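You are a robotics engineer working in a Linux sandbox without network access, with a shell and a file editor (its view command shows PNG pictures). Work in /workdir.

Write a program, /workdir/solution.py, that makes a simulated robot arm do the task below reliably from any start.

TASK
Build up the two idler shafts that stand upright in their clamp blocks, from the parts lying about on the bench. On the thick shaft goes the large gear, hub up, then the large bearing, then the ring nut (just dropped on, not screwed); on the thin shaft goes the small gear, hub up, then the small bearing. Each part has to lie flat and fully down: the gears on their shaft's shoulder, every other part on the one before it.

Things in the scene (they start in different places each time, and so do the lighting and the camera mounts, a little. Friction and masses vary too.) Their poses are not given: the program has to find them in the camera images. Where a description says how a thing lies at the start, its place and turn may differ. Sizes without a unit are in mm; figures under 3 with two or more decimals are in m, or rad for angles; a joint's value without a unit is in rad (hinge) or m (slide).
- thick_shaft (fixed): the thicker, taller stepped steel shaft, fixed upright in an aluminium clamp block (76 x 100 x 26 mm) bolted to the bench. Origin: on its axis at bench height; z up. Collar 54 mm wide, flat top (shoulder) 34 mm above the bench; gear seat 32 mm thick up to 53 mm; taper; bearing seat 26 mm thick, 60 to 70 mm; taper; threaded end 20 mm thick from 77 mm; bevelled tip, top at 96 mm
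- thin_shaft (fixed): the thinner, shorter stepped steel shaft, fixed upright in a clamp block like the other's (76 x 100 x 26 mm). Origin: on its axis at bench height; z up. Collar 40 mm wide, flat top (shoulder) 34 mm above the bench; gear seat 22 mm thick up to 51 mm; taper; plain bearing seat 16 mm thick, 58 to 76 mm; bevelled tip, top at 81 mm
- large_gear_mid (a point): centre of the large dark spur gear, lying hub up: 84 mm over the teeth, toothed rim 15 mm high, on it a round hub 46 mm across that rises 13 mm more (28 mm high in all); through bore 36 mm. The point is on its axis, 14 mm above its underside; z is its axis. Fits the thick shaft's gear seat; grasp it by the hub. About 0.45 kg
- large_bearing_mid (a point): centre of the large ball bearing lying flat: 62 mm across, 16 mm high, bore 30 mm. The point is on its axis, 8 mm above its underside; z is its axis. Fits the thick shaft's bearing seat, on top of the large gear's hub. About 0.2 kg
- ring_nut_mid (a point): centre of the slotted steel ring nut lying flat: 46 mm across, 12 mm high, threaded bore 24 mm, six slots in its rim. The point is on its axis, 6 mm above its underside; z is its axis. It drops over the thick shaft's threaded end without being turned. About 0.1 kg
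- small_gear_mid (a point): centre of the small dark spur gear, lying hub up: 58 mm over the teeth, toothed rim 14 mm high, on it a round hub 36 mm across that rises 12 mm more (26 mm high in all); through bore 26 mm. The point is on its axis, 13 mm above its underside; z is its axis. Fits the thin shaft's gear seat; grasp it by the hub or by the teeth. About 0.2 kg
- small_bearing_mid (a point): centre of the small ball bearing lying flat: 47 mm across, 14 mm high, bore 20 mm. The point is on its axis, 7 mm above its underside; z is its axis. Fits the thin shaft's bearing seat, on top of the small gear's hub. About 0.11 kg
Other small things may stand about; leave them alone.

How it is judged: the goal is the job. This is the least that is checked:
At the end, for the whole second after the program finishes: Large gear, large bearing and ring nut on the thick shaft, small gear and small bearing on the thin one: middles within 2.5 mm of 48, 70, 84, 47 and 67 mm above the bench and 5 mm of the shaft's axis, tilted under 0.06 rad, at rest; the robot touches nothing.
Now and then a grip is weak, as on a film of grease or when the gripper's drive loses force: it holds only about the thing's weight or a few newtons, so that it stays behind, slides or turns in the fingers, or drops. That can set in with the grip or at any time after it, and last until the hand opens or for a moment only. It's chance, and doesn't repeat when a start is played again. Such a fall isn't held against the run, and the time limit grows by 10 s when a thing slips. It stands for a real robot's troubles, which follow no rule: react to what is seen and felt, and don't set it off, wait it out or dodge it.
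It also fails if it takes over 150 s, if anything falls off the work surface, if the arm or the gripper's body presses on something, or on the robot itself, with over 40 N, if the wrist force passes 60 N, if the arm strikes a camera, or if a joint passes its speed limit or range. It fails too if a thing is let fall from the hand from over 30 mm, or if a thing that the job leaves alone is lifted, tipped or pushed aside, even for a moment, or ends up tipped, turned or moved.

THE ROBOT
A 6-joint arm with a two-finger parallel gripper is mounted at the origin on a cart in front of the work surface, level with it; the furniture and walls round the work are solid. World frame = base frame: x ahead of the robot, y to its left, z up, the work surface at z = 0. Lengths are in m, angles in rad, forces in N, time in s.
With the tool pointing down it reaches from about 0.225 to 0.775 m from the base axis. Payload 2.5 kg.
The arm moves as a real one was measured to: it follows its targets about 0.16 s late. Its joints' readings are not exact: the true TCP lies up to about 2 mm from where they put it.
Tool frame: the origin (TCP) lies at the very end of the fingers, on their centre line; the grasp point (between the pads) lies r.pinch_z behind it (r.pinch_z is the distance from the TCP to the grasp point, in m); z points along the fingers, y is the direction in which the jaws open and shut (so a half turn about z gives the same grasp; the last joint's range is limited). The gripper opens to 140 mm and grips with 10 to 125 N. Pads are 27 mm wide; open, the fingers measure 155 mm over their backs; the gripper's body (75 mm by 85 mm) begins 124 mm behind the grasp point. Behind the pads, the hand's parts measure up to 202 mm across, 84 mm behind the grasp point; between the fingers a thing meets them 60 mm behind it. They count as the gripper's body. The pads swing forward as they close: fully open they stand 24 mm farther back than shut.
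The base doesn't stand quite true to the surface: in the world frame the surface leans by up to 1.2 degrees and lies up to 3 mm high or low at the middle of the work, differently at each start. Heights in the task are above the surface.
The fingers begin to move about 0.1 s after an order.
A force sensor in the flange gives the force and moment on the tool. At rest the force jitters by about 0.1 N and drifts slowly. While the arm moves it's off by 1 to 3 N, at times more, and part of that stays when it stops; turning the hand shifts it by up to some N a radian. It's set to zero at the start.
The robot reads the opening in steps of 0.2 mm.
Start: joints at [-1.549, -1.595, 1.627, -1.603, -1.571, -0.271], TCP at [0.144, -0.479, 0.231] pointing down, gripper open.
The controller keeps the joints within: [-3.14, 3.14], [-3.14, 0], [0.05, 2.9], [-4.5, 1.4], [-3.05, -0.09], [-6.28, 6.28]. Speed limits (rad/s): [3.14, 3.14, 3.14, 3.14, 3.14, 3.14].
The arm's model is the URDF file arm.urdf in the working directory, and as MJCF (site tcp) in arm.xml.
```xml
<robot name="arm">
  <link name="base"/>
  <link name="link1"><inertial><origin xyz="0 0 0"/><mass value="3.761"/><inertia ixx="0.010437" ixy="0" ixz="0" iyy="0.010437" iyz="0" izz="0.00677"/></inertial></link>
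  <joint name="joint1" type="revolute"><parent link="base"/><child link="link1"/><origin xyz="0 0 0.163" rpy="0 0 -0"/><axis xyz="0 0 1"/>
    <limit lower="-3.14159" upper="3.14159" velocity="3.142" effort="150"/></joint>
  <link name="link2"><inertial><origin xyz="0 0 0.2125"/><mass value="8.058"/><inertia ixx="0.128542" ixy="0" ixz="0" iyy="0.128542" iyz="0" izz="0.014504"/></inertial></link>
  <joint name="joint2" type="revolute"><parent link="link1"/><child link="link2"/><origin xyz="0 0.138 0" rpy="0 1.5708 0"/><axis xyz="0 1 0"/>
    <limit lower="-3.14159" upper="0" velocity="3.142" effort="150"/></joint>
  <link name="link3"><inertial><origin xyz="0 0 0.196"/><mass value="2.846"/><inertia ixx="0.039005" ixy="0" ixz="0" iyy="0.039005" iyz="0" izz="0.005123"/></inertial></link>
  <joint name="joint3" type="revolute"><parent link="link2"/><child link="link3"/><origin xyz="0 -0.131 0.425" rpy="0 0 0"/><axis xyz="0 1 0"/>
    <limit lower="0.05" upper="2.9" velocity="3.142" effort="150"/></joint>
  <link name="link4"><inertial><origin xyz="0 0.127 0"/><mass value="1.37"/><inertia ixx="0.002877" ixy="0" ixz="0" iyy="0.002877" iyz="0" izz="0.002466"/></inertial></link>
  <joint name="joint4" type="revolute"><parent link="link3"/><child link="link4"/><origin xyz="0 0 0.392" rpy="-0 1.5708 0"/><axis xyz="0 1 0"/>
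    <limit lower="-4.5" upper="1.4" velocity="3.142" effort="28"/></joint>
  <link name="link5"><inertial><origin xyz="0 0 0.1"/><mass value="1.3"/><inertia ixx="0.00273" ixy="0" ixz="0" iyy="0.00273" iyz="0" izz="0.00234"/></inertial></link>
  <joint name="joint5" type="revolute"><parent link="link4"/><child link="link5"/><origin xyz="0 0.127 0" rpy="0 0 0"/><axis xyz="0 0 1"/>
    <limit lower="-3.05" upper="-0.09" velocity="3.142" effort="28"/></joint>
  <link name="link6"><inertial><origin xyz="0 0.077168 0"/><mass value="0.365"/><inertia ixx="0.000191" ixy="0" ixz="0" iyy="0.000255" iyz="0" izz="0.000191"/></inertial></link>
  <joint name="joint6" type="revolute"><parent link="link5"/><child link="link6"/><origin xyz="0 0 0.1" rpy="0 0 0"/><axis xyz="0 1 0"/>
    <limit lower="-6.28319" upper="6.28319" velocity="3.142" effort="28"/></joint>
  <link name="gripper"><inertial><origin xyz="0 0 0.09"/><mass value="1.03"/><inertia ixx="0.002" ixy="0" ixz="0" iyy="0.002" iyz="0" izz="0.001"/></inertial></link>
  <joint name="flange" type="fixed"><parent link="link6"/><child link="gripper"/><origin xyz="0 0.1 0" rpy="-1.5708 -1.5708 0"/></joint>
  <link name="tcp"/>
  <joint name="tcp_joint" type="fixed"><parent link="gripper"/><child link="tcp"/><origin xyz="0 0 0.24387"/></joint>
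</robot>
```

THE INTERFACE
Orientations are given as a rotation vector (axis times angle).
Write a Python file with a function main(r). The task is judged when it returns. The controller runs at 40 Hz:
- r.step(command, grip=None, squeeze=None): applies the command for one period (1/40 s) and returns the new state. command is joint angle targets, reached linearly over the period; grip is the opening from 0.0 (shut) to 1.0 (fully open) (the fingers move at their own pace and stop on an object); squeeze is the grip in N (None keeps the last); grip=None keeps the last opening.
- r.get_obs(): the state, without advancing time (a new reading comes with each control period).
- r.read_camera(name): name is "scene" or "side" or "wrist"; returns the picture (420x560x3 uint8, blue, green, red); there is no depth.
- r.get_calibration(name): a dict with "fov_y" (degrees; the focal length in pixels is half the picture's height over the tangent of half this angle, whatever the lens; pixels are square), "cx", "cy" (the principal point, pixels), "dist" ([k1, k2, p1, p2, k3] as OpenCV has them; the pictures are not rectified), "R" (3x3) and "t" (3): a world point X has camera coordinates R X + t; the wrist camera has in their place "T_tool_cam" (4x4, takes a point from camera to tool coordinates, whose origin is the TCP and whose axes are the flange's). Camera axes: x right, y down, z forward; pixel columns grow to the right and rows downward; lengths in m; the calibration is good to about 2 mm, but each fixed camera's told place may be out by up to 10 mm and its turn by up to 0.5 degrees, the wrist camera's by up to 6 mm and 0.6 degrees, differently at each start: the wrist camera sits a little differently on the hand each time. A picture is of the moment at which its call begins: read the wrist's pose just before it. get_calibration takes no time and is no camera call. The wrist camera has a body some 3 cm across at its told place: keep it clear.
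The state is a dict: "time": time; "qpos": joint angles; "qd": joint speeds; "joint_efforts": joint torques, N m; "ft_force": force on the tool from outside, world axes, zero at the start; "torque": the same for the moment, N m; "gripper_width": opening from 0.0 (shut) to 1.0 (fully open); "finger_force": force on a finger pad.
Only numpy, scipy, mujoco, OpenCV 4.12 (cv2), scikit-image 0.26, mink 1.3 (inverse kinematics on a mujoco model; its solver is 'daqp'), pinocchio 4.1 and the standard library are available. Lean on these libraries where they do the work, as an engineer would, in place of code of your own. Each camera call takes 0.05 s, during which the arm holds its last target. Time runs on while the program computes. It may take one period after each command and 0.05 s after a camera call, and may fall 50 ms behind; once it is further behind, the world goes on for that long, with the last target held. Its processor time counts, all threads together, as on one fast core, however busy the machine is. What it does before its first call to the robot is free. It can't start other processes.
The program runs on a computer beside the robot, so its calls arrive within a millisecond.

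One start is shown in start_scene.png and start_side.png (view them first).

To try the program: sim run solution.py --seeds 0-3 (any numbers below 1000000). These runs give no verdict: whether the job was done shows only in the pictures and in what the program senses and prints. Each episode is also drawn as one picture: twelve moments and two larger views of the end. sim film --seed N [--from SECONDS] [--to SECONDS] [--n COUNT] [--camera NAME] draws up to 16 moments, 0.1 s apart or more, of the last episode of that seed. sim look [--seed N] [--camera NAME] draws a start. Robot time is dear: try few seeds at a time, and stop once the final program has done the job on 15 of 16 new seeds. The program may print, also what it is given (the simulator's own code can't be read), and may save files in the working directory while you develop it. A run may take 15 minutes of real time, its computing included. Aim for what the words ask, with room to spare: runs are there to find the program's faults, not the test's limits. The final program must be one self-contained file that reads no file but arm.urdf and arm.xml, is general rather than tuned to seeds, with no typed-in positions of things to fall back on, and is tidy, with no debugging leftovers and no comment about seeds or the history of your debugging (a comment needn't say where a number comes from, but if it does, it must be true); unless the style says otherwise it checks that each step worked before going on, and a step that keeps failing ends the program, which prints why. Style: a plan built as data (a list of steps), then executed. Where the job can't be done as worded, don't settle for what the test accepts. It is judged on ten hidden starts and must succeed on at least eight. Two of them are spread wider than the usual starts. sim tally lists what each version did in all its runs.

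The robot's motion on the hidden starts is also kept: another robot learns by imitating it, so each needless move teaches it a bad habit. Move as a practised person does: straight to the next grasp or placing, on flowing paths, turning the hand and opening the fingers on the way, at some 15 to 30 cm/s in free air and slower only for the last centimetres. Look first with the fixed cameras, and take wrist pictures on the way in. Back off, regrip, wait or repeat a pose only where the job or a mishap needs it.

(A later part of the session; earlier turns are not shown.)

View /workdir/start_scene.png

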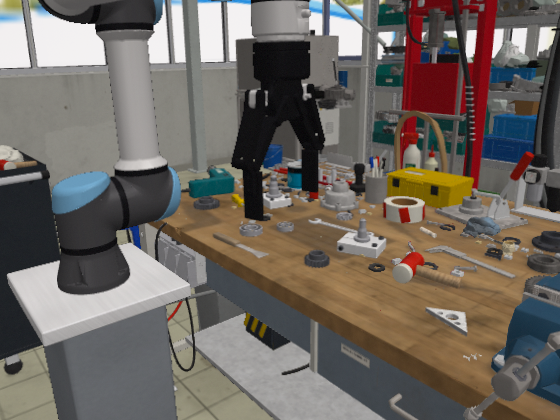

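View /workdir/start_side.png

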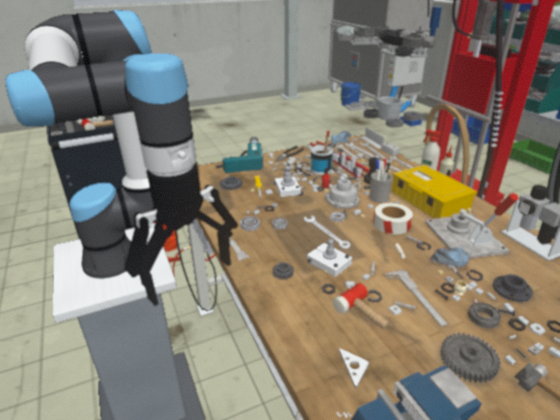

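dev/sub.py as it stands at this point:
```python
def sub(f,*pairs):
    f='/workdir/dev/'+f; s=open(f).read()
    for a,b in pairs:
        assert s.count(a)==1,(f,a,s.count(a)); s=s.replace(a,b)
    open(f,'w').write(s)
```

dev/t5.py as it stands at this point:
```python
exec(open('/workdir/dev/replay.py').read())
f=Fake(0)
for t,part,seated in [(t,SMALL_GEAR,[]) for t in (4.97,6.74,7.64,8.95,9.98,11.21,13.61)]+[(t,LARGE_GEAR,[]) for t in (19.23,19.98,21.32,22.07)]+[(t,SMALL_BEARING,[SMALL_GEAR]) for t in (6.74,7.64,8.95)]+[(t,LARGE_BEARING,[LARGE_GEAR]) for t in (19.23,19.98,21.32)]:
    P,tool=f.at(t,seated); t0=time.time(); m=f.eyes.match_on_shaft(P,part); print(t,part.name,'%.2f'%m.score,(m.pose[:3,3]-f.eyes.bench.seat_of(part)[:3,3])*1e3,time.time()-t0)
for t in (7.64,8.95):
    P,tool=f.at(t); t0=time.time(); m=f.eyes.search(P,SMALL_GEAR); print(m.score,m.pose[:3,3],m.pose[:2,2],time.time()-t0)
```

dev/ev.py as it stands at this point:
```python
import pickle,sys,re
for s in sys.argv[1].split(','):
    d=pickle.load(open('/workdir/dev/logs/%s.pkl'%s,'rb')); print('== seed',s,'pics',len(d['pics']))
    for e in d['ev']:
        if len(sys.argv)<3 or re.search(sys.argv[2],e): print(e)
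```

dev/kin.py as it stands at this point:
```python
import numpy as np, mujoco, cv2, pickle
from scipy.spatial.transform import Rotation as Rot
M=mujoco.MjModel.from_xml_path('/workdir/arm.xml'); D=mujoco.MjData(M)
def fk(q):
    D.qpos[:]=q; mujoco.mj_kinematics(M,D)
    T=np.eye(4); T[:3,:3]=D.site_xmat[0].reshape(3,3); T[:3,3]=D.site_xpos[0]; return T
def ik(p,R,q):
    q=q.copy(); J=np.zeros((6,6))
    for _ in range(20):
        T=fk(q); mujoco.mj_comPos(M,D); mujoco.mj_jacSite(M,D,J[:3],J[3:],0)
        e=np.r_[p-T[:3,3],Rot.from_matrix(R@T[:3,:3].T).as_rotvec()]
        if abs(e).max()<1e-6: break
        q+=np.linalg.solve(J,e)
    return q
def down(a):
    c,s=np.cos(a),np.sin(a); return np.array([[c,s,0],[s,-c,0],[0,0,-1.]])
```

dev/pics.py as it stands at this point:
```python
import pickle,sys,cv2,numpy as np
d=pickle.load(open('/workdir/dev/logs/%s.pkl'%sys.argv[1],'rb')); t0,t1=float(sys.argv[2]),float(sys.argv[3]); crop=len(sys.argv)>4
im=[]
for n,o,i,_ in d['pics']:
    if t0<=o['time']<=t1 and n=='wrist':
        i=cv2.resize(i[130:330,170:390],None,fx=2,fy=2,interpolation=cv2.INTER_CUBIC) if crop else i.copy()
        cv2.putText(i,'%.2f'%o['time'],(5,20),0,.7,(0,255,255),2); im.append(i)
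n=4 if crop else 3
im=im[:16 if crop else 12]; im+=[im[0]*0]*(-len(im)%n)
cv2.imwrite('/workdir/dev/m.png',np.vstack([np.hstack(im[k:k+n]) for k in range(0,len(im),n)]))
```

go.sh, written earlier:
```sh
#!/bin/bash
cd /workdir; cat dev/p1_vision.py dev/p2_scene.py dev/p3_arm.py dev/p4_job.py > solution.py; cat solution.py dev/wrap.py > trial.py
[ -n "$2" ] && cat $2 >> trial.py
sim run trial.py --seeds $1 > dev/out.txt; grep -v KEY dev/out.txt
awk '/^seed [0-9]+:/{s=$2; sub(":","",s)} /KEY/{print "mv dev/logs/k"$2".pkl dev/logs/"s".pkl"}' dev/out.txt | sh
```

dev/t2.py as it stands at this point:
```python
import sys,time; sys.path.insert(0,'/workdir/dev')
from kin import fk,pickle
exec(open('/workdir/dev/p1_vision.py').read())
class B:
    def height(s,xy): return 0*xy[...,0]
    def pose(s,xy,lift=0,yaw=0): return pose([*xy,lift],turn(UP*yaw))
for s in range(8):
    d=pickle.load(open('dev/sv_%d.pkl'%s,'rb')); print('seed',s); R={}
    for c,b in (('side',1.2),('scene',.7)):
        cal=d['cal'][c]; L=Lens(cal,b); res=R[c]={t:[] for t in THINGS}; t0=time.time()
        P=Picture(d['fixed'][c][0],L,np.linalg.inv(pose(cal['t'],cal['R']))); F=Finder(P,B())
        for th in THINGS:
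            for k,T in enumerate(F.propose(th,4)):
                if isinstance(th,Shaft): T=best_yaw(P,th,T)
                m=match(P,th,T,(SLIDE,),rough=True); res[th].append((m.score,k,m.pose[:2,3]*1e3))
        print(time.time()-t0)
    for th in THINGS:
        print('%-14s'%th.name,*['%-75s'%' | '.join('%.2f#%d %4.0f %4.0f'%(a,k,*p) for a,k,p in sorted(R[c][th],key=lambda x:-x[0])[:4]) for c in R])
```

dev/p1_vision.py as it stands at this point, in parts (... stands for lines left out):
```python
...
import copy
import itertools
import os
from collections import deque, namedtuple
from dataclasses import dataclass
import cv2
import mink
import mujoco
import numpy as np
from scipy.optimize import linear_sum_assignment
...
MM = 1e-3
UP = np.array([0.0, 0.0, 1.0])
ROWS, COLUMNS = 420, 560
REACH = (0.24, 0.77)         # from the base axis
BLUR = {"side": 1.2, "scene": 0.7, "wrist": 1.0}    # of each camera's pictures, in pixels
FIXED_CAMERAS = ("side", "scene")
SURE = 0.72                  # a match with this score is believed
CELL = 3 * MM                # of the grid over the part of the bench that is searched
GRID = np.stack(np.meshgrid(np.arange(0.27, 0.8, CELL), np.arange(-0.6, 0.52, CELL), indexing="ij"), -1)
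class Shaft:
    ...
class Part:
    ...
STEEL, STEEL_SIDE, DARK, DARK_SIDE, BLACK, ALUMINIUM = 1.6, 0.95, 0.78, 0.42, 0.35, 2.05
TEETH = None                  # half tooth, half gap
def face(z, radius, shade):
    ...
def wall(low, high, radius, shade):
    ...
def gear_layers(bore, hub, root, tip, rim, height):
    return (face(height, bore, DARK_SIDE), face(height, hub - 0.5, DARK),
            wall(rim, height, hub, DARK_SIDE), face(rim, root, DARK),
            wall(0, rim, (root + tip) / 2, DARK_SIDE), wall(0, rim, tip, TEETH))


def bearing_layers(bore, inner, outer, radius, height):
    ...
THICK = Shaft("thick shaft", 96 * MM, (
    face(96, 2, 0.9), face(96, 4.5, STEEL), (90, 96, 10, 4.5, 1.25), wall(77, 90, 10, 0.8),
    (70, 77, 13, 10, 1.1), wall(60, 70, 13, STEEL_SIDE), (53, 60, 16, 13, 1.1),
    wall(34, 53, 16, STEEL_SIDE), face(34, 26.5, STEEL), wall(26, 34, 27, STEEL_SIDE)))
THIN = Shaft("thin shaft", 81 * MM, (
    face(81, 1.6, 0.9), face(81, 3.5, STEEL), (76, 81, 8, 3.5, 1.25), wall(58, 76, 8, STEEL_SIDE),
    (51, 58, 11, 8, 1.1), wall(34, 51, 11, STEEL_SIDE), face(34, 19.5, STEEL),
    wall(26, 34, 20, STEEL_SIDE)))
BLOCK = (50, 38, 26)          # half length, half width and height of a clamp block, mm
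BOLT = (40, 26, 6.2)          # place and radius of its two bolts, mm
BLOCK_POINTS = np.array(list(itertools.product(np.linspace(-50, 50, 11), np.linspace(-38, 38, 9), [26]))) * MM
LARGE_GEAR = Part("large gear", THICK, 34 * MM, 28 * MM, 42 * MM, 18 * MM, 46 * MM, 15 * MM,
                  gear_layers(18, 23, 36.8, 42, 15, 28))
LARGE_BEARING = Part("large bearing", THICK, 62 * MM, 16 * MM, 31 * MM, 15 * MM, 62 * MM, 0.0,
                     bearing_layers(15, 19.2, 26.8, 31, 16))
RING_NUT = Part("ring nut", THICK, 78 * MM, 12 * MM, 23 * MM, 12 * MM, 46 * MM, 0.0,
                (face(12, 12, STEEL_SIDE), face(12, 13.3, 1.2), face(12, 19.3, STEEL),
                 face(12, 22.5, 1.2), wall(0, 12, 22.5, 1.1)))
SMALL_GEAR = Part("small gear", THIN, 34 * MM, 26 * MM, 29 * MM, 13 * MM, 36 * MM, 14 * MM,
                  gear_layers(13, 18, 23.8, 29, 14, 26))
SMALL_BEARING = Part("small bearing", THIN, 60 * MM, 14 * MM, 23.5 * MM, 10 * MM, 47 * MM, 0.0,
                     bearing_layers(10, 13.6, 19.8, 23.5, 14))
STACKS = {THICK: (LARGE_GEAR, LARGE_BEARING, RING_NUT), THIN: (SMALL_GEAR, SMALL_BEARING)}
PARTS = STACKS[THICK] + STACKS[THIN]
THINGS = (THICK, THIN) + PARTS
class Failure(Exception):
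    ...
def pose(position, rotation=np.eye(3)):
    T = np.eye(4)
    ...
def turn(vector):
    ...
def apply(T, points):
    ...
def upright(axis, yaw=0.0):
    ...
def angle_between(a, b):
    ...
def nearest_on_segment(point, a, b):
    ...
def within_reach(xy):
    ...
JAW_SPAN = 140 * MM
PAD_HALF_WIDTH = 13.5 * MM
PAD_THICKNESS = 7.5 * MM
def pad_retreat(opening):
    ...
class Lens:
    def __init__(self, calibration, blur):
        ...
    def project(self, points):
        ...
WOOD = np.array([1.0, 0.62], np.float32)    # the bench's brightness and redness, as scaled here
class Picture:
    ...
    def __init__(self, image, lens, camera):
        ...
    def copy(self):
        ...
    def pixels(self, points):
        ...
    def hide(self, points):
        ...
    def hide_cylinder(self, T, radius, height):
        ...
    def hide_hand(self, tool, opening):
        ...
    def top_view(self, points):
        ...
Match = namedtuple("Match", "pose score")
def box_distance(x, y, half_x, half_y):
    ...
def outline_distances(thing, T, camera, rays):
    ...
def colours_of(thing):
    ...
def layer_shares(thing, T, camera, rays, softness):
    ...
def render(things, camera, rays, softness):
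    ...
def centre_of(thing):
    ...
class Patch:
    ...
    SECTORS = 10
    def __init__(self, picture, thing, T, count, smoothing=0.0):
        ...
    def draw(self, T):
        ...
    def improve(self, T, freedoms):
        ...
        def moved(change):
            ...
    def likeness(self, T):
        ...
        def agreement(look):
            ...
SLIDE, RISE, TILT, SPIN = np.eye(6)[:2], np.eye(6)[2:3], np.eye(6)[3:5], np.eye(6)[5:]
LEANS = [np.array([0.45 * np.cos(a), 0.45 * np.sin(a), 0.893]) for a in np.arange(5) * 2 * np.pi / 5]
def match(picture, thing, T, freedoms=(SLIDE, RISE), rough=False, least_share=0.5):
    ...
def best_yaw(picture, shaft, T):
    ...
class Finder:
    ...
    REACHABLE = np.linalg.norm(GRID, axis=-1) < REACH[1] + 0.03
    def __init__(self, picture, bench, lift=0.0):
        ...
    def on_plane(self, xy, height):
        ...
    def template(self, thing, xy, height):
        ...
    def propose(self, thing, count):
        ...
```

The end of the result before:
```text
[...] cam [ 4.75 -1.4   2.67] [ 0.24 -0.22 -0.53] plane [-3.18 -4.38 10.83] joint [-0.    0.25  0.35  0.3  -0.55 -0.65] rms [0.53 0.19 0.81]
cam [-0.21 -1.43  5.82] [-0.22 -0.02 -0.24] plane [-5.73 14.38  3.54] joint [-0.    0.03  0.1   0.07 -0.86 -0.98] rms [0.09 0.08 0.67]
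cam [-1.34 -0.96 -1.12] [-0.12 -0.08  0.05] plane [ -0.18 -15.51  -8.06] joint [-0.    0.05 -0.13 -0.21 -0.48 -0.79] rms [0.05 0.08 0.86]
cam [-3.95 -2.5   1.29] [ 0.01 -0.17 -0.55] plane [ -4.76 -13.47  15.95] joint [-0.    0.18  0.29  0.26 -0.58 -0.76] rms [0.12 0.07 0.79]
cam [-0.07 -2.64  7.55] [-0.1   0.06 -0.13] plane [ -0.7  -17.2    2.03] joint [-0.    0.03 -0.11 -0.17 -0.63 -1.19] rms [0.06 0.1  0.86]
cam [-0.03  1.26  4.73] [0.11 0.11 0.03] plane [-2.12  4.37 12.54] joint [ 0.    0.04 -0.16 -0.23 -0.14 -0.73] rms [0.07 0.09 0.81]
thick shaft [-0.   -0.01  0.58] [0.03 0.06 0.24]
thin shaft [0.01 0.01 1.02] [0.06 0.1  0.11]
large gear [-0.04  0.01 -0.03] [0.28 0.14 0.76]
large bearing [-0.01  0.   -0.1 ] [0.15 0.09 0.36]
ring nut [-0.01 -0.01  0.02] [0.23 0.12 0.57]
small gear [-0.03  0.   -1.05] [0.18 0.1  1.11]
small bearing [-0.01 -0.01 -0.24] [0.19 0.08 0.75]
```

```bash
cd /workdir; export OMP_NUM_THREADS=1; python3 - <<'E'
import sys; sys.path.insert(0,'dev')
from sub import sub
sub('p1_vision.py',("wall(0, rim, (root + tip) / 2, DARK_SIDE), wall(0, rim, tip, TEETH))","wall(0, rim, root + 1.2, DARK_SIDE), wall(0, rim, tip - 0.4, TEETH))"))
E
python3 dev/t5.py | head -11; python3 dev/t4.py | grep -E 'gear'|cut -c1-100
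```

```bash
cd /workdir; dev/go.sh 0-3; python3 dev/ev.py 0,1,2,3 | grep -v register
```

```text
4.97 small gear 0.00 [ 4.13  1.63 -5.85] 0.006179094314575195
6.74 small gear 0.84 [ 0.27 -0.47  1.33] 0.005940675735473633
7.64 small gear 0.88 [-0.38 -0.69 -1.19] 0.0056192874908447266
8.95 small gear 0.96 [-1.21 -0.98 -3.38] 0.0071849822998046875
9.98 small gear 0.96 [-1.66  0.44 -6.08] 0.007553577423095703
11.21 small gear 0.94 [ 0.28  0.17 -9.6 ] 0.008155107498168945
13.61 small gear 0.85 [-3.04  3.74 15.82] 0.006445646286010742
19.23 large gear 0.73 [ 0.36 -0.66  1.05] 0.005186557769775391
19.98 large gear 0.80 [ 0.58 -0.72  1.69] 0.006409883499145508
21.32 large gear 0.90 [-0.13 -1.03 -3.54] 0.009314775466918945
22.07 large gear 0.89 [-0.12 -1.12 -8.97] 0.009568452835083008
6 large gear     0.86 [-0.   -0.    0.48] d=363 qd 0.82
10 small gear     0.90 [-0.18  1.05 -1.07] d=273 qd 0.04
11 small gear     0.89 [ 0.14 -0.35 -1.42] d=219 qd 0.02
{'thin shaft': array([ 565.03, -133.05]), 'large bearing': array([ 480.32, -223.24]), 'ring nut': ar
0 large gear     0.94 [-0.03 -0.1   0.33] d=433 qd 0.70
1 large gear     0.94 [-0.01 -0.   -0.52] d=460 qd 0.01
2 large gear     0.93 [-0.02  0.11  0.23] d=466 qd 0.75
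4 small gear     0.96 [ 0.09 -0.12 -1.32] d=484 qd 1.06
5 small gear     0.95 [-0.11  0.11 -3.67] d=470 qd 0.02
{'large gear': array([ 374.42, -400.36]), 'ring nut': array([ 545.98, -198.49]), 'small bearing': ar
large gear [-0.02  0.    0.17] [0.23 0.13 0.67]
small gear [-0.03  0.   -0.94] [0.15 0.1  1.08]
```

```text
seed 0: ran (31.27 s, 0.44 s of it while the program computed)
  peaks (forces smoothed over 0.04 s; joint_speed as a share of its limit): {'wrist_N': 9.87, 'joint_speed': 0.37}
  printed:
    Both shafts are built up.
seed 1: ran (39.81 s, 0.48 s of it while the program computed)
  peaks (forces smoothed over 0.04 s; joint_speed as a share of its limit): {'wrist_N': 11.16, 'joint_speed': 0.35}
  printed:
    11.0 s, place large bearing: it slipped out of the fingers
    26.9 s, place small gear: it slipped out of the fingers
    Both shafts are built up.
seed 2: ran (33.49 s, 0.47 s of it while the program computed)
  peaks (forces smoothed over 0.04 s; joint_speed as a share of its limit): {'wrist_N': 14.46, 'joint_speed': 0.33}
  printed:
    Both shafts are built up.
seed 3: ran (34.2 s, 0.5 s of it while the program computed)
  peaks (forces smoothed over 0.04 s; joint_speed as a share of its limit): {'wrist_N': 16.36, 'joint_speed': 0.31}
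  printed:
    Both shafts are built up.
seed 0 drawn, picture: /workdir/pics/film_20_0.png
seed 1 drawn, picture: /workdir/pics/film_20_1.png
seed 2 drawn, picture: /workdir/pics/film_20_2.png
seed 3 drawn, picture: /workdir/pics/film_20_3.png
4 run
== seed 0 pics 28
  0.00 plan ['small gear', 'large gear', 'small bearing', 'large bearing', 'ring nut']
  0.00 guess {'thick shaft': ([651.0, 274.0], 0.82), 'thin shaft': ([559.0, -135.0], 0.89), 'large gear': ([524.0, 79.0], 0.94), 'large bearing': ([474.0, -226.0], 0.89), 'small gear': ([424.0, -3.0], 0.94), 'small bearing': ([563.0, 299.0], 0.85)}
  3.87 GRIP small gear [-0.47  0.   16.64] w 34.4 ff 29.08 yaw 0.0 F [-2.31 -0.4   6.92]
  4.69 hold small gear [ 0.19  0.03 16.64] [0. 0.]
  5.07 hold small gear [ 0.4   0.07 16.64] [0. 0.]
  6.54 SEAT small gear dz 0.38 F [-2.06  0.68  9.37]
  6.99 onshaft small gear 0.83 [-0.1  -0.42  0.2 ]
  8.99 GRIP large gear [-0.24  0.   17.  ] w 44.98 ff 29.36 yaw 0.0 F [-1.37 -0.62  6.21]
  9.59 hold large gear [-0.19 -0.06 17.  ] [ 0. -0.]
  9.99 hold large gear [-0.25 -0.03 17.  ] [ 0. -0.]
 10.34 hold large gear [-0.14 -0.06 17.  ] [ 0. -0.]
 11.97 SEAT large gear dz 0.63 F [-2.08 -0.16  7.71]
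 12.49 onshaft large gear 0.73 [ 0.5  -0.55  2.47]
 14.19 GRIP small bearing [-0.31  0.    1.66] w 45.55 ff 30.12 yaw -0.1 F [ 0.08 -0.61  4.47]
 16.27 hold small bearing [-0.25  0.16  1.66] [0. 0.]
 17.67 SEAT small bearing dz -0.47 F [-2.3   0.67  7.94]
 18.07 onshaft small bearing 0.84 [ 1.75 -0.53  3.32]
 19.87 GRIP large bearing [-0.19  0.    0.22] w 61.42 ff 29.82 yaw 0.21 F [-0.37  0.31  7.48]
 22.29 hold large bearing [0.4  0.02 0.22] [0. 0.]
 23.57 SEAT large bearing dz 0.76 F [-1.12 -0.64  7.71]
 24.04 onshaft large bearing 0.89 [ 0.86 -0.1   3.04]
 26.42 GRIP ring nut [-0.27  0.    1.91] w 44.04 ff 29.94 yaw 0.0 F [-1.16  0.88  4.62]
 28.07 hold ring nut [-0.07 -0.16  1.91] [0. 0.]
 29.17 SEAT ring nut dz 0.15 F [-1.56 -0.71  7.32]
 29.54 onshaft ring nut 0.81 [ 1.39 -0.25  3.23]
== seed 1 pics 42
  0.00 plan ['large gear', 'large bearing', 'ring nut', 'small gear', 'small bearing']
  0.00 guess {'thick shaft': ([679.0, -205.0], 0.89), 'thin shaft': ([688.0, 149.0], 0.78), 'large gear': ([379.0, -405.0], 0.96), 'large bearing': ([540.0, 106.0], 0.72), 'ring nut': ([546.0, -209.0], 0.91), 'small bearing': ([599.0, -5.0], 0.91)}
  2.96 GRIP large gear [-0.15  0.   16.96] w 44.79 ff 29.44 yaw 0.0 F [-1.81  1.22  6.73]
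  3.56 hold large gear [ 0.51 -0.04 16.96] [0. 0.]
  3.81 hold large gear [ 0.57 -0.07 16.96] [0. 0.]
  4.43 hold large gear [ 0.48  0.02 16.96] [0. 0.]
  4.83 hold large gear [ 0.58  0.06 16.96] [0. 0.]
  6.73 SEAT large gear dz -2.28 F [-1.65  0.43  7.42]
  7.38 onshaft large gear 0.75 [ 0.72 -0.18 -0.51]
 10.68 GRIP large bearing [-0.27  0.    0.16] w 61.8 ff 30.04 yaw 0.0 F [-1.62  0.29  6.  ]
 11.81 onshaft large bearing -1.0 [0. 0. 0.]
 11.81 search large bearing 0.9 [540.8  121.79  -1.21] [0.03 0.01]
 11.96 onshaft large bearing -1.0 [0. 0. 0.]
 11.96 search large bearing 0.91 [540.84 121.81  -1.14] [0.03 0.  ]
 14.13 GRIP large bearing [-0.19  0.    0.15] w 60.1 ff 30.29 yaw 0.94 F [-1.7  -0.14  5.65]
 14.93 hold large bearing [0.15 0.12 0.15] [0. 0.]
 15.91 hold large bearing [0.24 0.13 0.15] [0. 0.]
 17.23 SEAT large bearing dz -0.11 F [-1.01  0.67  7.32]
 17.71 onshaft large bearing 0.85 [0.87 0.61 2.87]
 19.76 GRIP ring nut [-0.3   0.    1.85] w 42.52 ff 30.36 yaw 0.0 F [ 0.32 -0.09  3.75]
 20.76 hold ring nut [-0.01  0.17  1.85] [ 0. -0.]
 21.91 SEAT ring nut dz -0.54 F [-1.23  0.07  5.04]
 22.31 onshaft ring nut 0.83 [ 0.55 -0.01  0.32]
 26.51 GRIP small gear [-0.23  0.   16.63] w 33.83 ff 29.18 yaw 0.0 F [-1.44 -0.14  5.86]
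 27.16 onshaft small gear -1.0 [0. 0. 0.]
 27.16 search small gear 0.92 [351.73 323.54   3.89] [ 0.04 -0.  ]
 27.31 onshaft small gear -1.0 [0. 0. 0.]
 27.31 search small gear 0.92 [351.42 323.6    2.66] [ 0.04 -0.01]
 28.66 GRIP small gear [-0.12  0.   16.52] w 32.51 ff 29.8 yaw 0.0 F [-0.4  -0.3   4.56]
 30.18 hold small gear [ 0.13  0.08 16.52] [0. 0.]
 30.53 hold small gear [ 0.03  0.13 16.52] [0. 0.]
 32.86 SEAT small gear dz 2.48 F [-0.3  -0.31  7.12]
 33.33 onshaft small gear 0.8 [-0.05  0.05  1.93]
 35.26 GRIP small bearing [-0.3   0.    1.75] w 44.98 ff 30.03 yaw 0.0 F [0.51 1.27 4.74]
 36.41 hold small bearing [-0.1   0.07  1.75] [ 0. -0.]
 37.56 SEAT small bearing dz 0.02 F [-0.34  0.69  3.74]
 37.98 onshaft small bearing 0.82 [ 1.72 -0.17  3.28]
== seed 2 pics 29
  0.00 plan ['small gear', 'large gear', 'large bearing', 'small bearing', 'ring nut']
  0.00 guess {'thick shaft': ([684.0, 246.0], 0.84), 'thin shaft': ([559.0, -309.0], 0.89), 'large gear': ([576.0, -64.0], 0.97), 'large bearing': ([517.0, 327.0], 0.93), 'ring nut': ([532.0, -189.0], 0.9), 'small gear': ([337.0, -286.0], 0.97), 'small bearing': ([483.0, 114.0], 0.86)}
  3.59 GRIP small gear [-0.08  0.   16.74] w 34.02 ff 29.0 yaw 0.0 F [-0.82  1.39  8.61]
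  4.22 hold small gear [ 0.39  0.04 16.74] [0. 0.]
  4.57 hold small gear [ 0.6  -0.03 16.74] [0. 0.]
  4.92 hold small gear [ 0.66 -0.08 16.74] [0. 0.]
  7.39 SEAT small gear dz 2.61 F [ 0.37 -0.4   4.63]
  7.87 onshaft small gear 0.83 [-1.09  0.16  1.13]
 10.32 GRIP large gear [-0.24  0.   16.89] w 43.09 ff 30.2 yaw 0.0 F [-1.02  0.    4.4 ]
 11.12 hold large gear [-1.    0.04 16.89] [0. 0.]
 11.72 hold large gear [-0.83  0.02 16.89] [0. 0.]
 11.97 hold large gear [-0.91  0.07 16.89] [0. 0.]
 13.59 SEAT large gear dz 0.82 F [-4.17 -0.64 10.92]
 14.14 onshaft large gear 0.75 [ 0.4  -0.56  2.63]
 16.39 GRIP large bearing [-0.29  0.    0.18] w 61.24 ff 30.35 yaw 0.0 F [-0.79 -0.54  5.76]
 17.57 hold large bearing [-0.5   0.05  0.18] [ 0. -0.]
 18.82 SEAT large bearing dz 1.1 F [-2.29 -0.06  9.03]
 19.29 onshaft large bearing 0.86 [ 0.82 -0.3   3.47]
 22.57 GRIP small bearing [-0.16  0.    1.79] w 45.17 ff 29.21 yaw -0.94 F [-1.39 -0.01  7.23]
 24.62 hold small bearing [-0.83  0.15  1.79] [ 0. -0.]
 25.69 SEAT small bearing dz 1.15 F [-1.39  0.3   9.69]
 26.09 onshaft small bearing 0.79 [ 0.79 -1.17  4.23]
 28.17 GRIP ring nut [-0.23  0.    1.91] w 43.47 ff 29.81 yaw 0.0 F [-0.43  0.37  6.47]
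 30.29 hold ring nut [-0.65 -0.29  1.91] [0. 0.]
 31.37 SEAT ring nut dz 0.42 F [-0.41  0.03  3.95]
 31.77 onshaft ring nut 0.83 [ 0.11 -0.31  0.69]
== seed 3 pics 31
  0.00 plan ['small gear', 'large gear', 'large bearing', 'small bearing', 'ring nut']
  0.00 guess {'thick shaft': ([622.0, -169.0], 0.91), 'thin shaft': ([673.0, 160.0], 0.89), 'large bearing': ([561.0, 66.0], 0.84), 'ring nut': ([556.0, 160.0], 0.84), 'small gear': ([468.0, -65.0], 0.95), 'small bearing': ([464.0, -286.0], 0.9)}
  3.85 GRIP small gear [-0.34  0.   16.63] w 33.83 ff 29.1 yaw 0.0 F [-2.06  0.28  7.4 ]
  4.47 hold small gear [ 0.38  0.11 16.63] [-0.  0.]
  5.08 hold small gear [ 0.33  0.04 16.63] [-0.  0.]
  5.47 hold small gear [4.500e-01 1.000e-02 1.663e+01] [-0.  0.]
  7.80 SEAT small gear dz 2.46 F [ 0.6  -0.65  6.02]
  8.38 onshaft small gear 0.83 [-1.02 -0.51  1.51]
 11.12 GRIP large gear [-0.31  0.   16.92] w 43.85 ff 29.66 yaw 0.0 F [-0.66  0.41  5.59]
 11.85 hold large gear [-0.05  0.25 16.92] [-0. -0.]
 12.43 hold large gear [-1.000e-02  1.400e-01  1.692e+01] [-0. -0.]
 13.05 hold large gear [ 0.06  0.22 16.92] [-0. -0.]
 13.38 hold large gear [ 0.16  0.21 16.92] [-0. -0.]
 15.88 SEAT large gear dz 3.27 F [ 1.79 -0.52  3.57]
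 16.40 onshaft large gear 0.73 [-1.1   0.17  2.86]
 18.52 GRIP large bearing [-0.32  0.    0.16] w 60.86 ff 30.11 yaw -0.1 F [-1.09 -0.63  6.43]
 19.95 hold large bearing [0.09 0.15 0.16] [ 0. -0.]
 21.18 SEAT large bearing dz 1.45 F [-1.    0.05  7.16]
 21.65 onshaft large bearing 0.86 [ 0.57 -0.28  3.53]
 23.60 GRIP small bearing [-0.19  0.    1.79] w 45.55 ff 29.5 yaw 0.0 F [-0.86  0.82  5.5 ]
 25.93 hold small bearing [0.79 0.05 1.79] [0. 0.]
 27.15 SEAT small bearing dz 1.97 F [-0.28 -0.17  4.06]
 27.52 onshaft small bearing 0.83 [ 0.65 -0.25  3.99]
 29.30 GRIP ring nut [-0.23  0.    1.9 ] w 44.42 ff 29.6 yaw 0.0 F [-0.17 -0.15  5.27]
 31.07 hold ring nut [0.34 0.09 1.9 ] [0. 0.]
 32.08 SEAT ring nut dz 1.67 F [-1.25  0.61  6.34]
 32.45 onshaft ring nut 0.81 [ 0.78 -0.27  4.15]
```

View /workdir/pics/film_20_1.png

```bash
cd /workdir; cat > dev/tr.py <<'E'
import sys; sys.path.insert(0,'/workdir/dev')
from kin import *
np.set_printoptions(precision=1,suppress=True,linewidth=200)
d=pickle.load(open('/workdir/dev/logs/%s.pkl'%sys.argv[1],'rb')); k=int(sys.argv[4]) if len(sys.argv)>4 else 1
for i,(q,g,o,dt) in enumerate(d['steps']):
    if float(sys.argv[2])<=o['time']<=float(sys.argv[3]) and i%k==0: print('%.3f'%o['time'],fk(o['qpos'])[:3,3]*1e3,'cmd',fk(q)[:3,3]*1e3,'w %.1f ff %.1f'%(o['gripper_width']*140,o['finger_force']),o['ft_force'])
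E
python3 dev/tr.py 1 10.5 11.3; echo; python3 dev/tr.py 1 26.3 27.0; echo; python3 dev/tr.py 3 14.4 16 2; python3 dev/ev.py 1,3 register;  python3 dev/pics.py 1 9 15
```

View /workdir/dev/m.png

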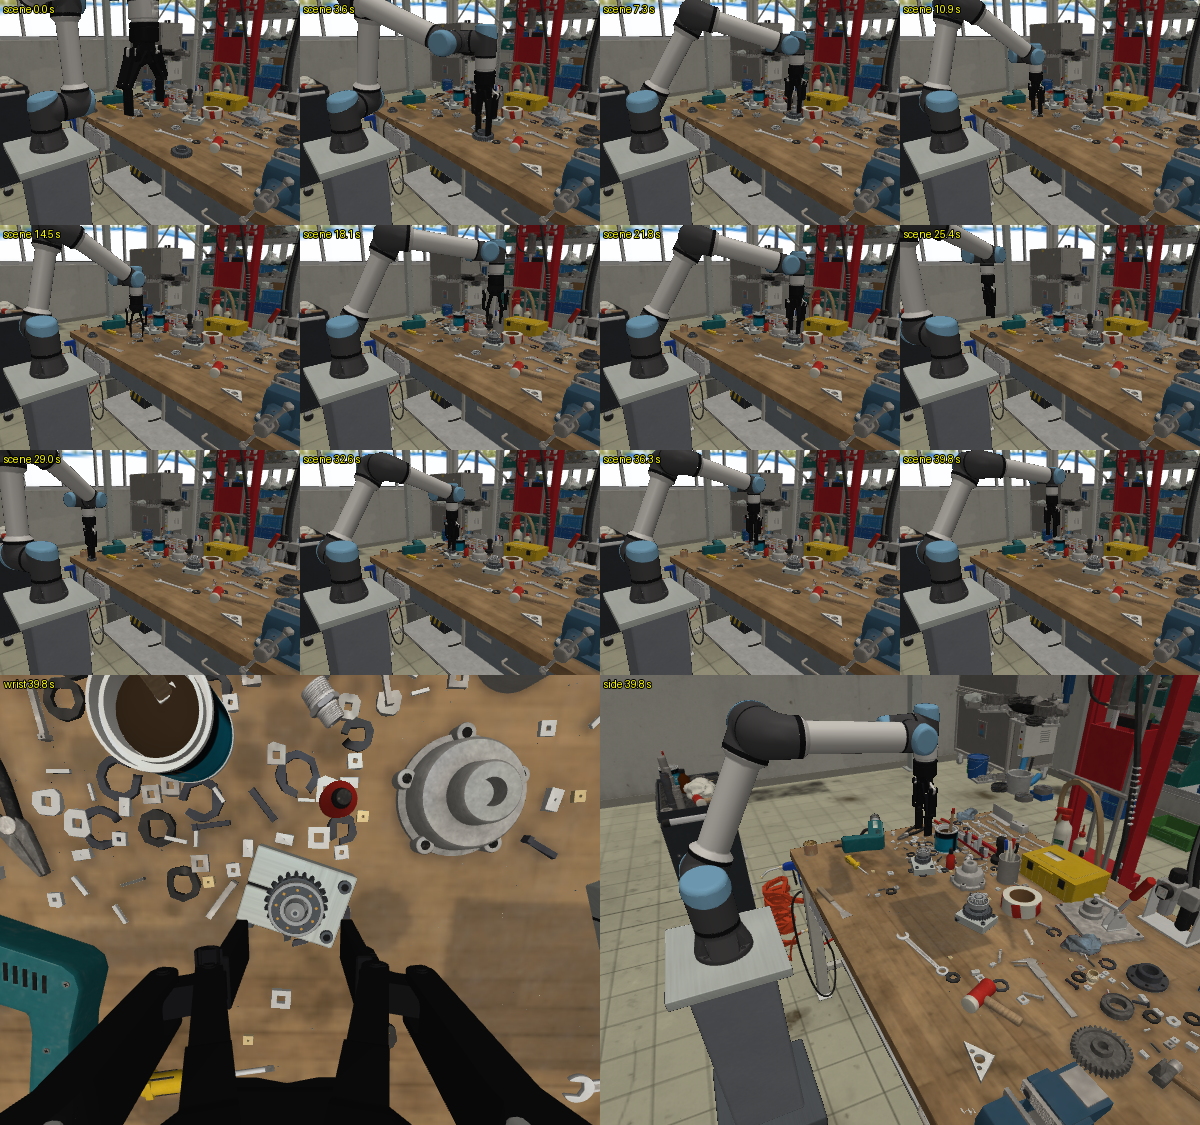

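```text
10.508 [539.4 122.4  -3.5] cmd [539.5 122.4  -4.1] w 74.1 ff 0.0 [2.5 6.4 0.6]
10.533 [539.4 122.4  -3.7] cmd [539.5 122.4  -4.1] w 74.1 ff 0.0 [2.3 6.4 0. ]
10.558 [539.4 122.4  -3.8] cmd [539.5 122.4  -4.1] w 74.1 ff 0.0 [2.1 6.4 0.1]
10.583 [539.4 122.4  -3.9] cmd [539.5 122.4  -4.1] w 69.9 ff 0.0 [2.2 6.3 0.3]
10.608 [539.5 122.5  -3.9] cmd [539.5 122.4  -4.1] w 64.1 ff 2.5 [1.8 8.6 3.2]
10.633 [539.7 122.5  -3.7] cmd [539.5 122.4  -4.1] w 61.8 ff 29.9 [2.8 6.  6.2]
10.658 [539.8 122.5  -3.6] cmd [539.5 122.4  -4.1] w 61.8 ff 30.0 [0.8 6.6 6.1]
10.683 [539.8 122.5  -3.6] cmd [539.5 122.4  -4.1] w 61.8 ff 30.0 [0.6 6.2 6.8]
10.708 [539.8 122.5  -3.6] cmd [539.5 122.4  -4. ] w 61.8 ff 30.0 [0.9 6.4 6.7]
10.733 [539.8 122.5  -3.6] cmd [539.5 122.4  -3.9] w 61.8 ff 30.0 [0.7 6.2 6.9]
10.758 [539.8 122.5  -3.6] cmd [539.5 122.4  -3.6] w 61.8 ff 30.0 [0.3 6.2 6.7]
10.783 [539.8 122.5  -3.6] cmd [539.5 122.4  -3.1] w 61.8 ff 30.0 [1.  6.7 5.9]
10.808 [539.8 122.5  -3.5] cmd [539.5 122.4  -2.2] w 61.8 ff 30.2 [2.2 6.1 1.7]
10.833 [539.7 122.5  -3.5] cmd [539.5 122.4  -0.8] w 61.8 ff 30.2 [2.4 6.2 0.1]
10.858 [539.6 122.5  -3.4] cmd [539.5 122.4   0.9] w 61.6 ff 30.5 [ 2.1  6.5 -1.9]
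10.883 [539.4 122.5  -3.2] cmd [539.5 122.4   3.2] w 61.6 ff 30.4 [ 2.4  6.  -2.3]
10.908 [539.2 122.4  -2.6] cmd [539.5 122.4   5.9] w 61.6 ff 30.3 [ 2.1  6.4 -2. ]
10.933 [539.2 122.4  -1.8] cmd [539.5 122.4   9.2] w 60.9 ff 29.4 [ 1.8  6.  -0.7]
10.958 [539.1 122.5  -0.5] cmd [539.5 122.4  12.8] w 57.6 ff 35.9 [ 3.3  6.5 -2.4]
10.983 [539.2 122.4   1.1] cmd [539.5 122.3  16.9] w 57.6 ff 34.5 [ 2.3  6.2 -3. ]
11.008 [539.1 122.4   3. ] cmd [539.6 122.2  20.6] w 57.6 ff 32.9 [ 1.7  5.9 -3.7]
11.033 [539.1 122.4   5.4] cmd [539.7 122.1  23.8] w 57.6 ff 30.8 [ 1.5  6.1 -2.8]
11.058 [539.1 122.3   8.2] cmd [539.7 122.   26.2] w 57.5 ff 30.3 [ 0.9  6.3 -2.6]
11.083 [539.2 122.3  11.1] cmd [539.7 121.9  27.9] w 61.6 ff 0.0 [ 0.5  6.3 -0.2]
11.108 [539.4 122.2  14.2] cmd [539.7 121.9  28.8] w 67.5 ff 0.0 [1.8 6.2 0.3]
11.133 [539.6 122.2  17.2] cmd [539.7 121.9  29.1] w 72.6 ff 0.0 [1.8 6.3 0.3]
11.158 [539.8 122.1  19.8] cmd [539.7 121.9  29.2] w 73.7 ff 0.0 [2.1 6.1 0.1]
11.183 [539.9 122.1  22.1] cmd [539.7 121.9  29.2] w 73.9 ff 0.0 [1.8 6.4 0.8]
11.208 [540.  122.   23.9] cmd [539.7 121.9  29.3] w 73.9 ff 0.0 [1.7 5.8 0.8]
11.233 [540.  122.   25.4] cmd [539.7 121.9  29.7] w 74.1 ff 0.0 [1.7 6.  0.5]
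11.258 [540.  122.   26.4] cmd [539.7 121.9  30.4] w 74.1 ff 0.0 [2.3 6.3 0.2]
11.283 [540.  121.9  27.3] cmd [539.7 121.9  31.5] w 74.1 ff 0.0 [ 2.1  5.9 -0.1]

26.308 [353.7 322.7  17.9] cmd [353.8 322.7  17.1] w 48.0 ff 0.0 [2.5 5.8 0. ]
26.333 [353.8 322.7  17.7] cmd [353.8 322.7  17.1] w 48.0 ff 0.0 [2.6 6.1 0.3]
26.358 [353.8 322.7  17.5] cmd [353.8 322.7  17.1] w 48.0 ff 0.0 [ 2.5  6.3 -0.1]
26.383 [353.8 322.7  17.4] cmd [353.8 322.7  17.1] w 48.0 ff 0.0 [2.  6.2 0.4]
26.408 [353.8 322.7  17.3] cmd [353.8 322.7  17.1] w 44.0 ff 0.0 [2.1 6.  0. ]
26.433 [353.8 322.7  17.3] cmd [353.8 322.7  17.1] w 38.0 ff 0.0 [ 2.2  5.6 -0. ]
26.458 [353.9 322.8  17.3] cmd [353.8 322.7  17.1] w 33.8 ff 29.5 [ 0.8  4.9 10.6]
26.483 [354.  322.9  17.5] cmd [353.8 322.7  17.1] w 33.8 ff 29.2 [1.  5.5 5.6]
26.508 [354.  322.9  17.5] cmd [353.8 322.7  17.1] w 33.8 ff 29.2 [0.8 5.8 5.9]
26.533 [354.  322.9  17.5] cmd [353.8 322.7  17.1] w 33.8 ff 29.2 [0.6 5.2 5.8]
26.558 [354.  322.9  17.5] cmd [353.8 322.7  17.3] w 33.8 ff 29.2 [0.8 5.3 5.9]
26.583 [354.  322.9  17.5] cmd [353.8 322.7  17.6] w 33.8 ff 29.2 [1.1 5.5 6.1]
26.608 [354.  322.9  17.5] cmd [353.8 322.7  18.1] w 33.8 ff 29.2 [1.  5.6 4.9]
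26.633 [354.  322.9  17.5] cmd [353.8 322.7  19. ] w 33.6 ff 28.9 [1.9 6.4 1.1]
26.658 [353.9 322.8  17.5] cmd [353.8 322.7  20.4] w 32.5 ff 30.6 [2.2 5.9 0.2]
26.683 [353.8 322.7  17.7] cmd [353.8 322.7  22.1] w 32.5 ff 30.7 [ 2.   6.2 -1.8]
26.708 [353.7 322.7  18. ] cmd [353.8 322.7  24.4] w 32.5 ff 30.7 [ 1.4  5.9 -2.1]
26.733 [353.6 322.6  18.5] cmd [353.8 322.7  27.1] w 32.5 ff 30.7 [ 1.6  5.7 -2.1]
26.758 [353.5 322.6  19.4] cmd [353.8 322.7  30.4] w 32.5 ff 30.7 [ 1.9  5.9 -2.5]
26.783 [353.5 322.6  20.7] cmd [353.8 322.7  34. ] w 32.9 ff 27.8 [ 1.9  6.1 -2.7]
26.808 [353.5 322.6  22.3] cmd [354.  322.7  38.1] w 33.1 ff 23.1 [ 2.   5.8 -2.6]
26.833 [353.5 322.6  24.3] cmd [354.3 322.5  42.6] w 33.1 ff 21.2 [ 1.3  6.5 -2.7]
26.858 [353.5 322.5  26.7] cmd [355.  322.2  47.3] w 33.1 ff 20.2 [ 1.8  6.3 -2.6]
26.883 [353.6 322.5  29.5] cmd [356.1 321.6  52.1] w 33.1 ff 17.9 [ 1.6  6.5 -2.8]
26.908 [353.8 322.5  32.8] cmd [357.8 320.9  57.1] w 32.5 ff 0.0 [ 1.   5.9 -0.8]
26.933 [354.2 322.4  36.4] cmd [359.9 319.9  62.1] w 24.2 ff 0.0 [ 1.1  6.8 -0.5]
26.958 [354.8 322.2  40.3] cmd [362.7 318.6  67.1] w 22.3 ff 0.0 [ 0.9  6.9 -0.2]
26.983 [355.7 321.9  44.5] cmd [365.2 317.4  71.6] w 22.1 ff 0.0 [ 1.   7.  -0.5]

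14.425 [ 622.2 -161.6   75.6] cmd [ 622.4 -161.7   64.9] w 43.8 ff 30.0 [-1.4  0.  -3.5]
14.475 [ 622.2 -161.6   71.8] cmd [ 622.4 -161.7   61.1] w 43.8 ff 30.0 [-1.8  0.1 -3.8]
14.525 [ 622.2 -161.6   68.1] cmd [ 622.4 -161.7   57.5] w 43.8 ff 30.0 [-1.7  0.6 -4. ]
14.575 [ 622.2 -161.6   64.4] cmd [ 622.4 -161.7   54.2] w 43.8 ff 30.0 [-2.2 -0.2 -3.8]
14.625 [ 622.2 -161.6   60.7] cmd [ 622.4 -161.7   51.5] w 43.8 ff 30.0 [-1.8 -0.2 -4.2]
14.675 [ 622.1 -161.6   57.3] cmd [ 622.4 -161.7   49.5] w 43.8 ff 30.0 [-1.9 -0.3 -4.2]
14.725 [ 622.1 -161.5   54.3] cmd [ 622.4 -161.7   48.3] w 43.8 ff 30.0 [-2.4  0.1 -3.8]
14.775 [ 622.1 -161.5   51.8] cmd [ 622.4 -161.7   47. ] w 43.8 ff 30.0 [-1.7 -0.  -4.1]
14.825 [ 622.1 -161.5   49.8] cmd [ 622.4 -161.7   46.2] w 43.8 ff 30.0 [-1.8  0.  -3.8]
14.875 [ 622.1 -161.5   48.3] cmd [ 622.4 -161.7   45.6] w 43.8 ff 30.4 [-2.7  0.3 -0.9]
14.925 [ 622.5 -161.7   47.9] cmd [ 622.1 -161.6   48.2] w 43.8 ff 31.4 [-7.3  1.8 16.4]
14.975 [ 622.7 -161.8   48. ] cmd [ 621.9 -161.5   48.8] w 43.8 ff 31.2 [-6.1  1.7 13.2]
15.025 [ 622.6 -161.8   48.2] cmd [ 621.8 -161.5   49.2] w 43.8 ff 30.4 [-1.1 -0.5  0.9]
15.075 [ 622.2 -161.6   48.3] cmd [ 621.8 -161.5   48.8] w 43.8 ff 30.1 [-1.9 -0.8 -3. ]
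15.125 [ 621.8 -161.4   48.3] cmd [ 621.8 -161.5   48. ] w 43.8 ff 30.0 [-1.8 -0.5 -4. ]
15.175 [ 621.7 -161.4   48.2] cmd [ 621.8 -161.5   47.2] w 43.8 ff 30.2 [-1.6 -0.3 -1.7]
15.225 [ 621.8 -161.4   48.1] cmd [ 621.8 -161.5   46.7] w 43.8 ff 30.6 [-3.9  0.6  4.7]
15.275 [ 621.9 -161.5   48. ] cmd [ 621.7 -161.4   46.9] w 43.8 ff 30.9 [-5.3  1.2  9.6]
15.325 [ 622.  -161.5   48. ] cmd [ 621.6 -161.4   47.5] w 43.8 ff 31.1 [-5.7  1.5 11.8]
15.375 [ 622.  -161.5   48. ] cmd [ 621.5 -161.3   48.1] w 43.8 ff 30.9 [-4.5  1.2  9.6]
15.425 [ 622.  -161.5   48.1] cmd [ 621.5 -161.3   48.4] w 43.8 ff 30.6 [-1.8  0.2  4.3]
15.475 [ 621.9 -161.5   48.2] cmd [ 621.5 -161.3   48.3] w 43.8 ff 30.3 [-0.8 -0.4  0.1]
15.525 [ 621.7 -161.4   48.2] cmd [ 621.5 -161.3   47.9] w 43.8 ff 30.2 [-0.9 -0.3 -0.9]
15.575 [ 621.6 -161.4   48.2] cmd [ 621.5 -161.3   47.3] w 43.8 ff 30.3 [-0.8 -0.6 -0.1]
15.625 [ 621.7 -161.4   48.1] cmd [ 621.5 -161.3   47. ] w 43.8 ff 30.6 [-2.1  0.1  4.3]
15.675 [ 621.7 -161.4   48. ] cmd [ 621.5 -161.3   47.1] w 43.8 ff 30.9 [-4.   0.9  8.3]
15.725 [ 621.7 -161.4   48. ] cmd [ 621.4 -161.3   47.5] w 43.8 ff 31.0 [-5.  1. 10.]
15.775 [ 621.7 -161.4   48. ] cmd [ 621.4 -161.2   48.1] w 43.8 ff 30.9 [-4.1  1.   8.5]
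15.825 [ 621.7 -161.4   48.1] cmd [ 621.3 -161.2   48.4] w 43.8 ff 30.6 [-1.9 -0.3  4.3]
15.875 [ 621.6 -161.4   48.2] cmd [ 621.3 -161.2   48.3] w 43.8 ff 30.3 [-0.4 -0.7 -0. ]
15.925 [ 621.5 -161.3   48.2] cmd [ 621.3 -161.2   48.3] w 43.8 ff 30.3 [-0.7 -0.5 -0.6]
15.975 [ 621.4 -161.3   48.2] cmd [ 621.3 -161.2   48.3] w 43.8 ff 30.2 [-0.5 -0.6 -0.9]
== seed 1 pics 42
  0.68 register large gear [ 377.1  -400.58   -1.45] axis [0. 0.] True flat True
  4.18 register ring nut [ 547.39 -197.87   -3.72] axis [-0. -0.] True flat True
  4.43 register thick shaft [ 683.01 -190.42   -9.59] axis [0. 0.] True flat True
  5.21 register small bearing [601.87  11.07  -4.41] axis [0.01 0.  ] True flat True
  8.66 register thin shaft [689.08 166.75  -9.6 ] axis [0.01 0.  ] True flat True
  9.03 register large bearing [540.24 122.21  -0.79] axis [0.01 0.  ] True flat True
 11.96 register large bearing [540.84 121.81  -1.14] axis [0.03 0.  ] True flat True
 24.96 register small gear [354.82 322.4    5.75] axis [0.01 0.  ] True flat True
 27.31 register small gear [351.42 323.6    2.66] axis [ 0.04 -0.01] True flat True
== seed 3 pics 31
  1.62 register small bearing [ 465.47 -276.51   -7.87] axis [0. 0.] True flat True
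  1.80 register small gear [470.39 -49.4  -10.15] axis [-0. -0.] True flat True
  2.85 register large bearing [562.93  79.28  -0.87] axis [-0. -0.] True flat True
  5.08 register thin shaft [672.74 171.82  -6.02] axis [-0.   -0.01] True flat True
  8.68 register ring nut [561.89 177.71   4.94] axis [-0.   -0.01] True flat True
  9.57 register large gear [485.21 290.9   -2.28] axis [-0.   -0.01] True flat True
 13.05 register thick shaft [ 622.49 -161.91   -7.89] axis [-0.   -0.01] True flat True
```

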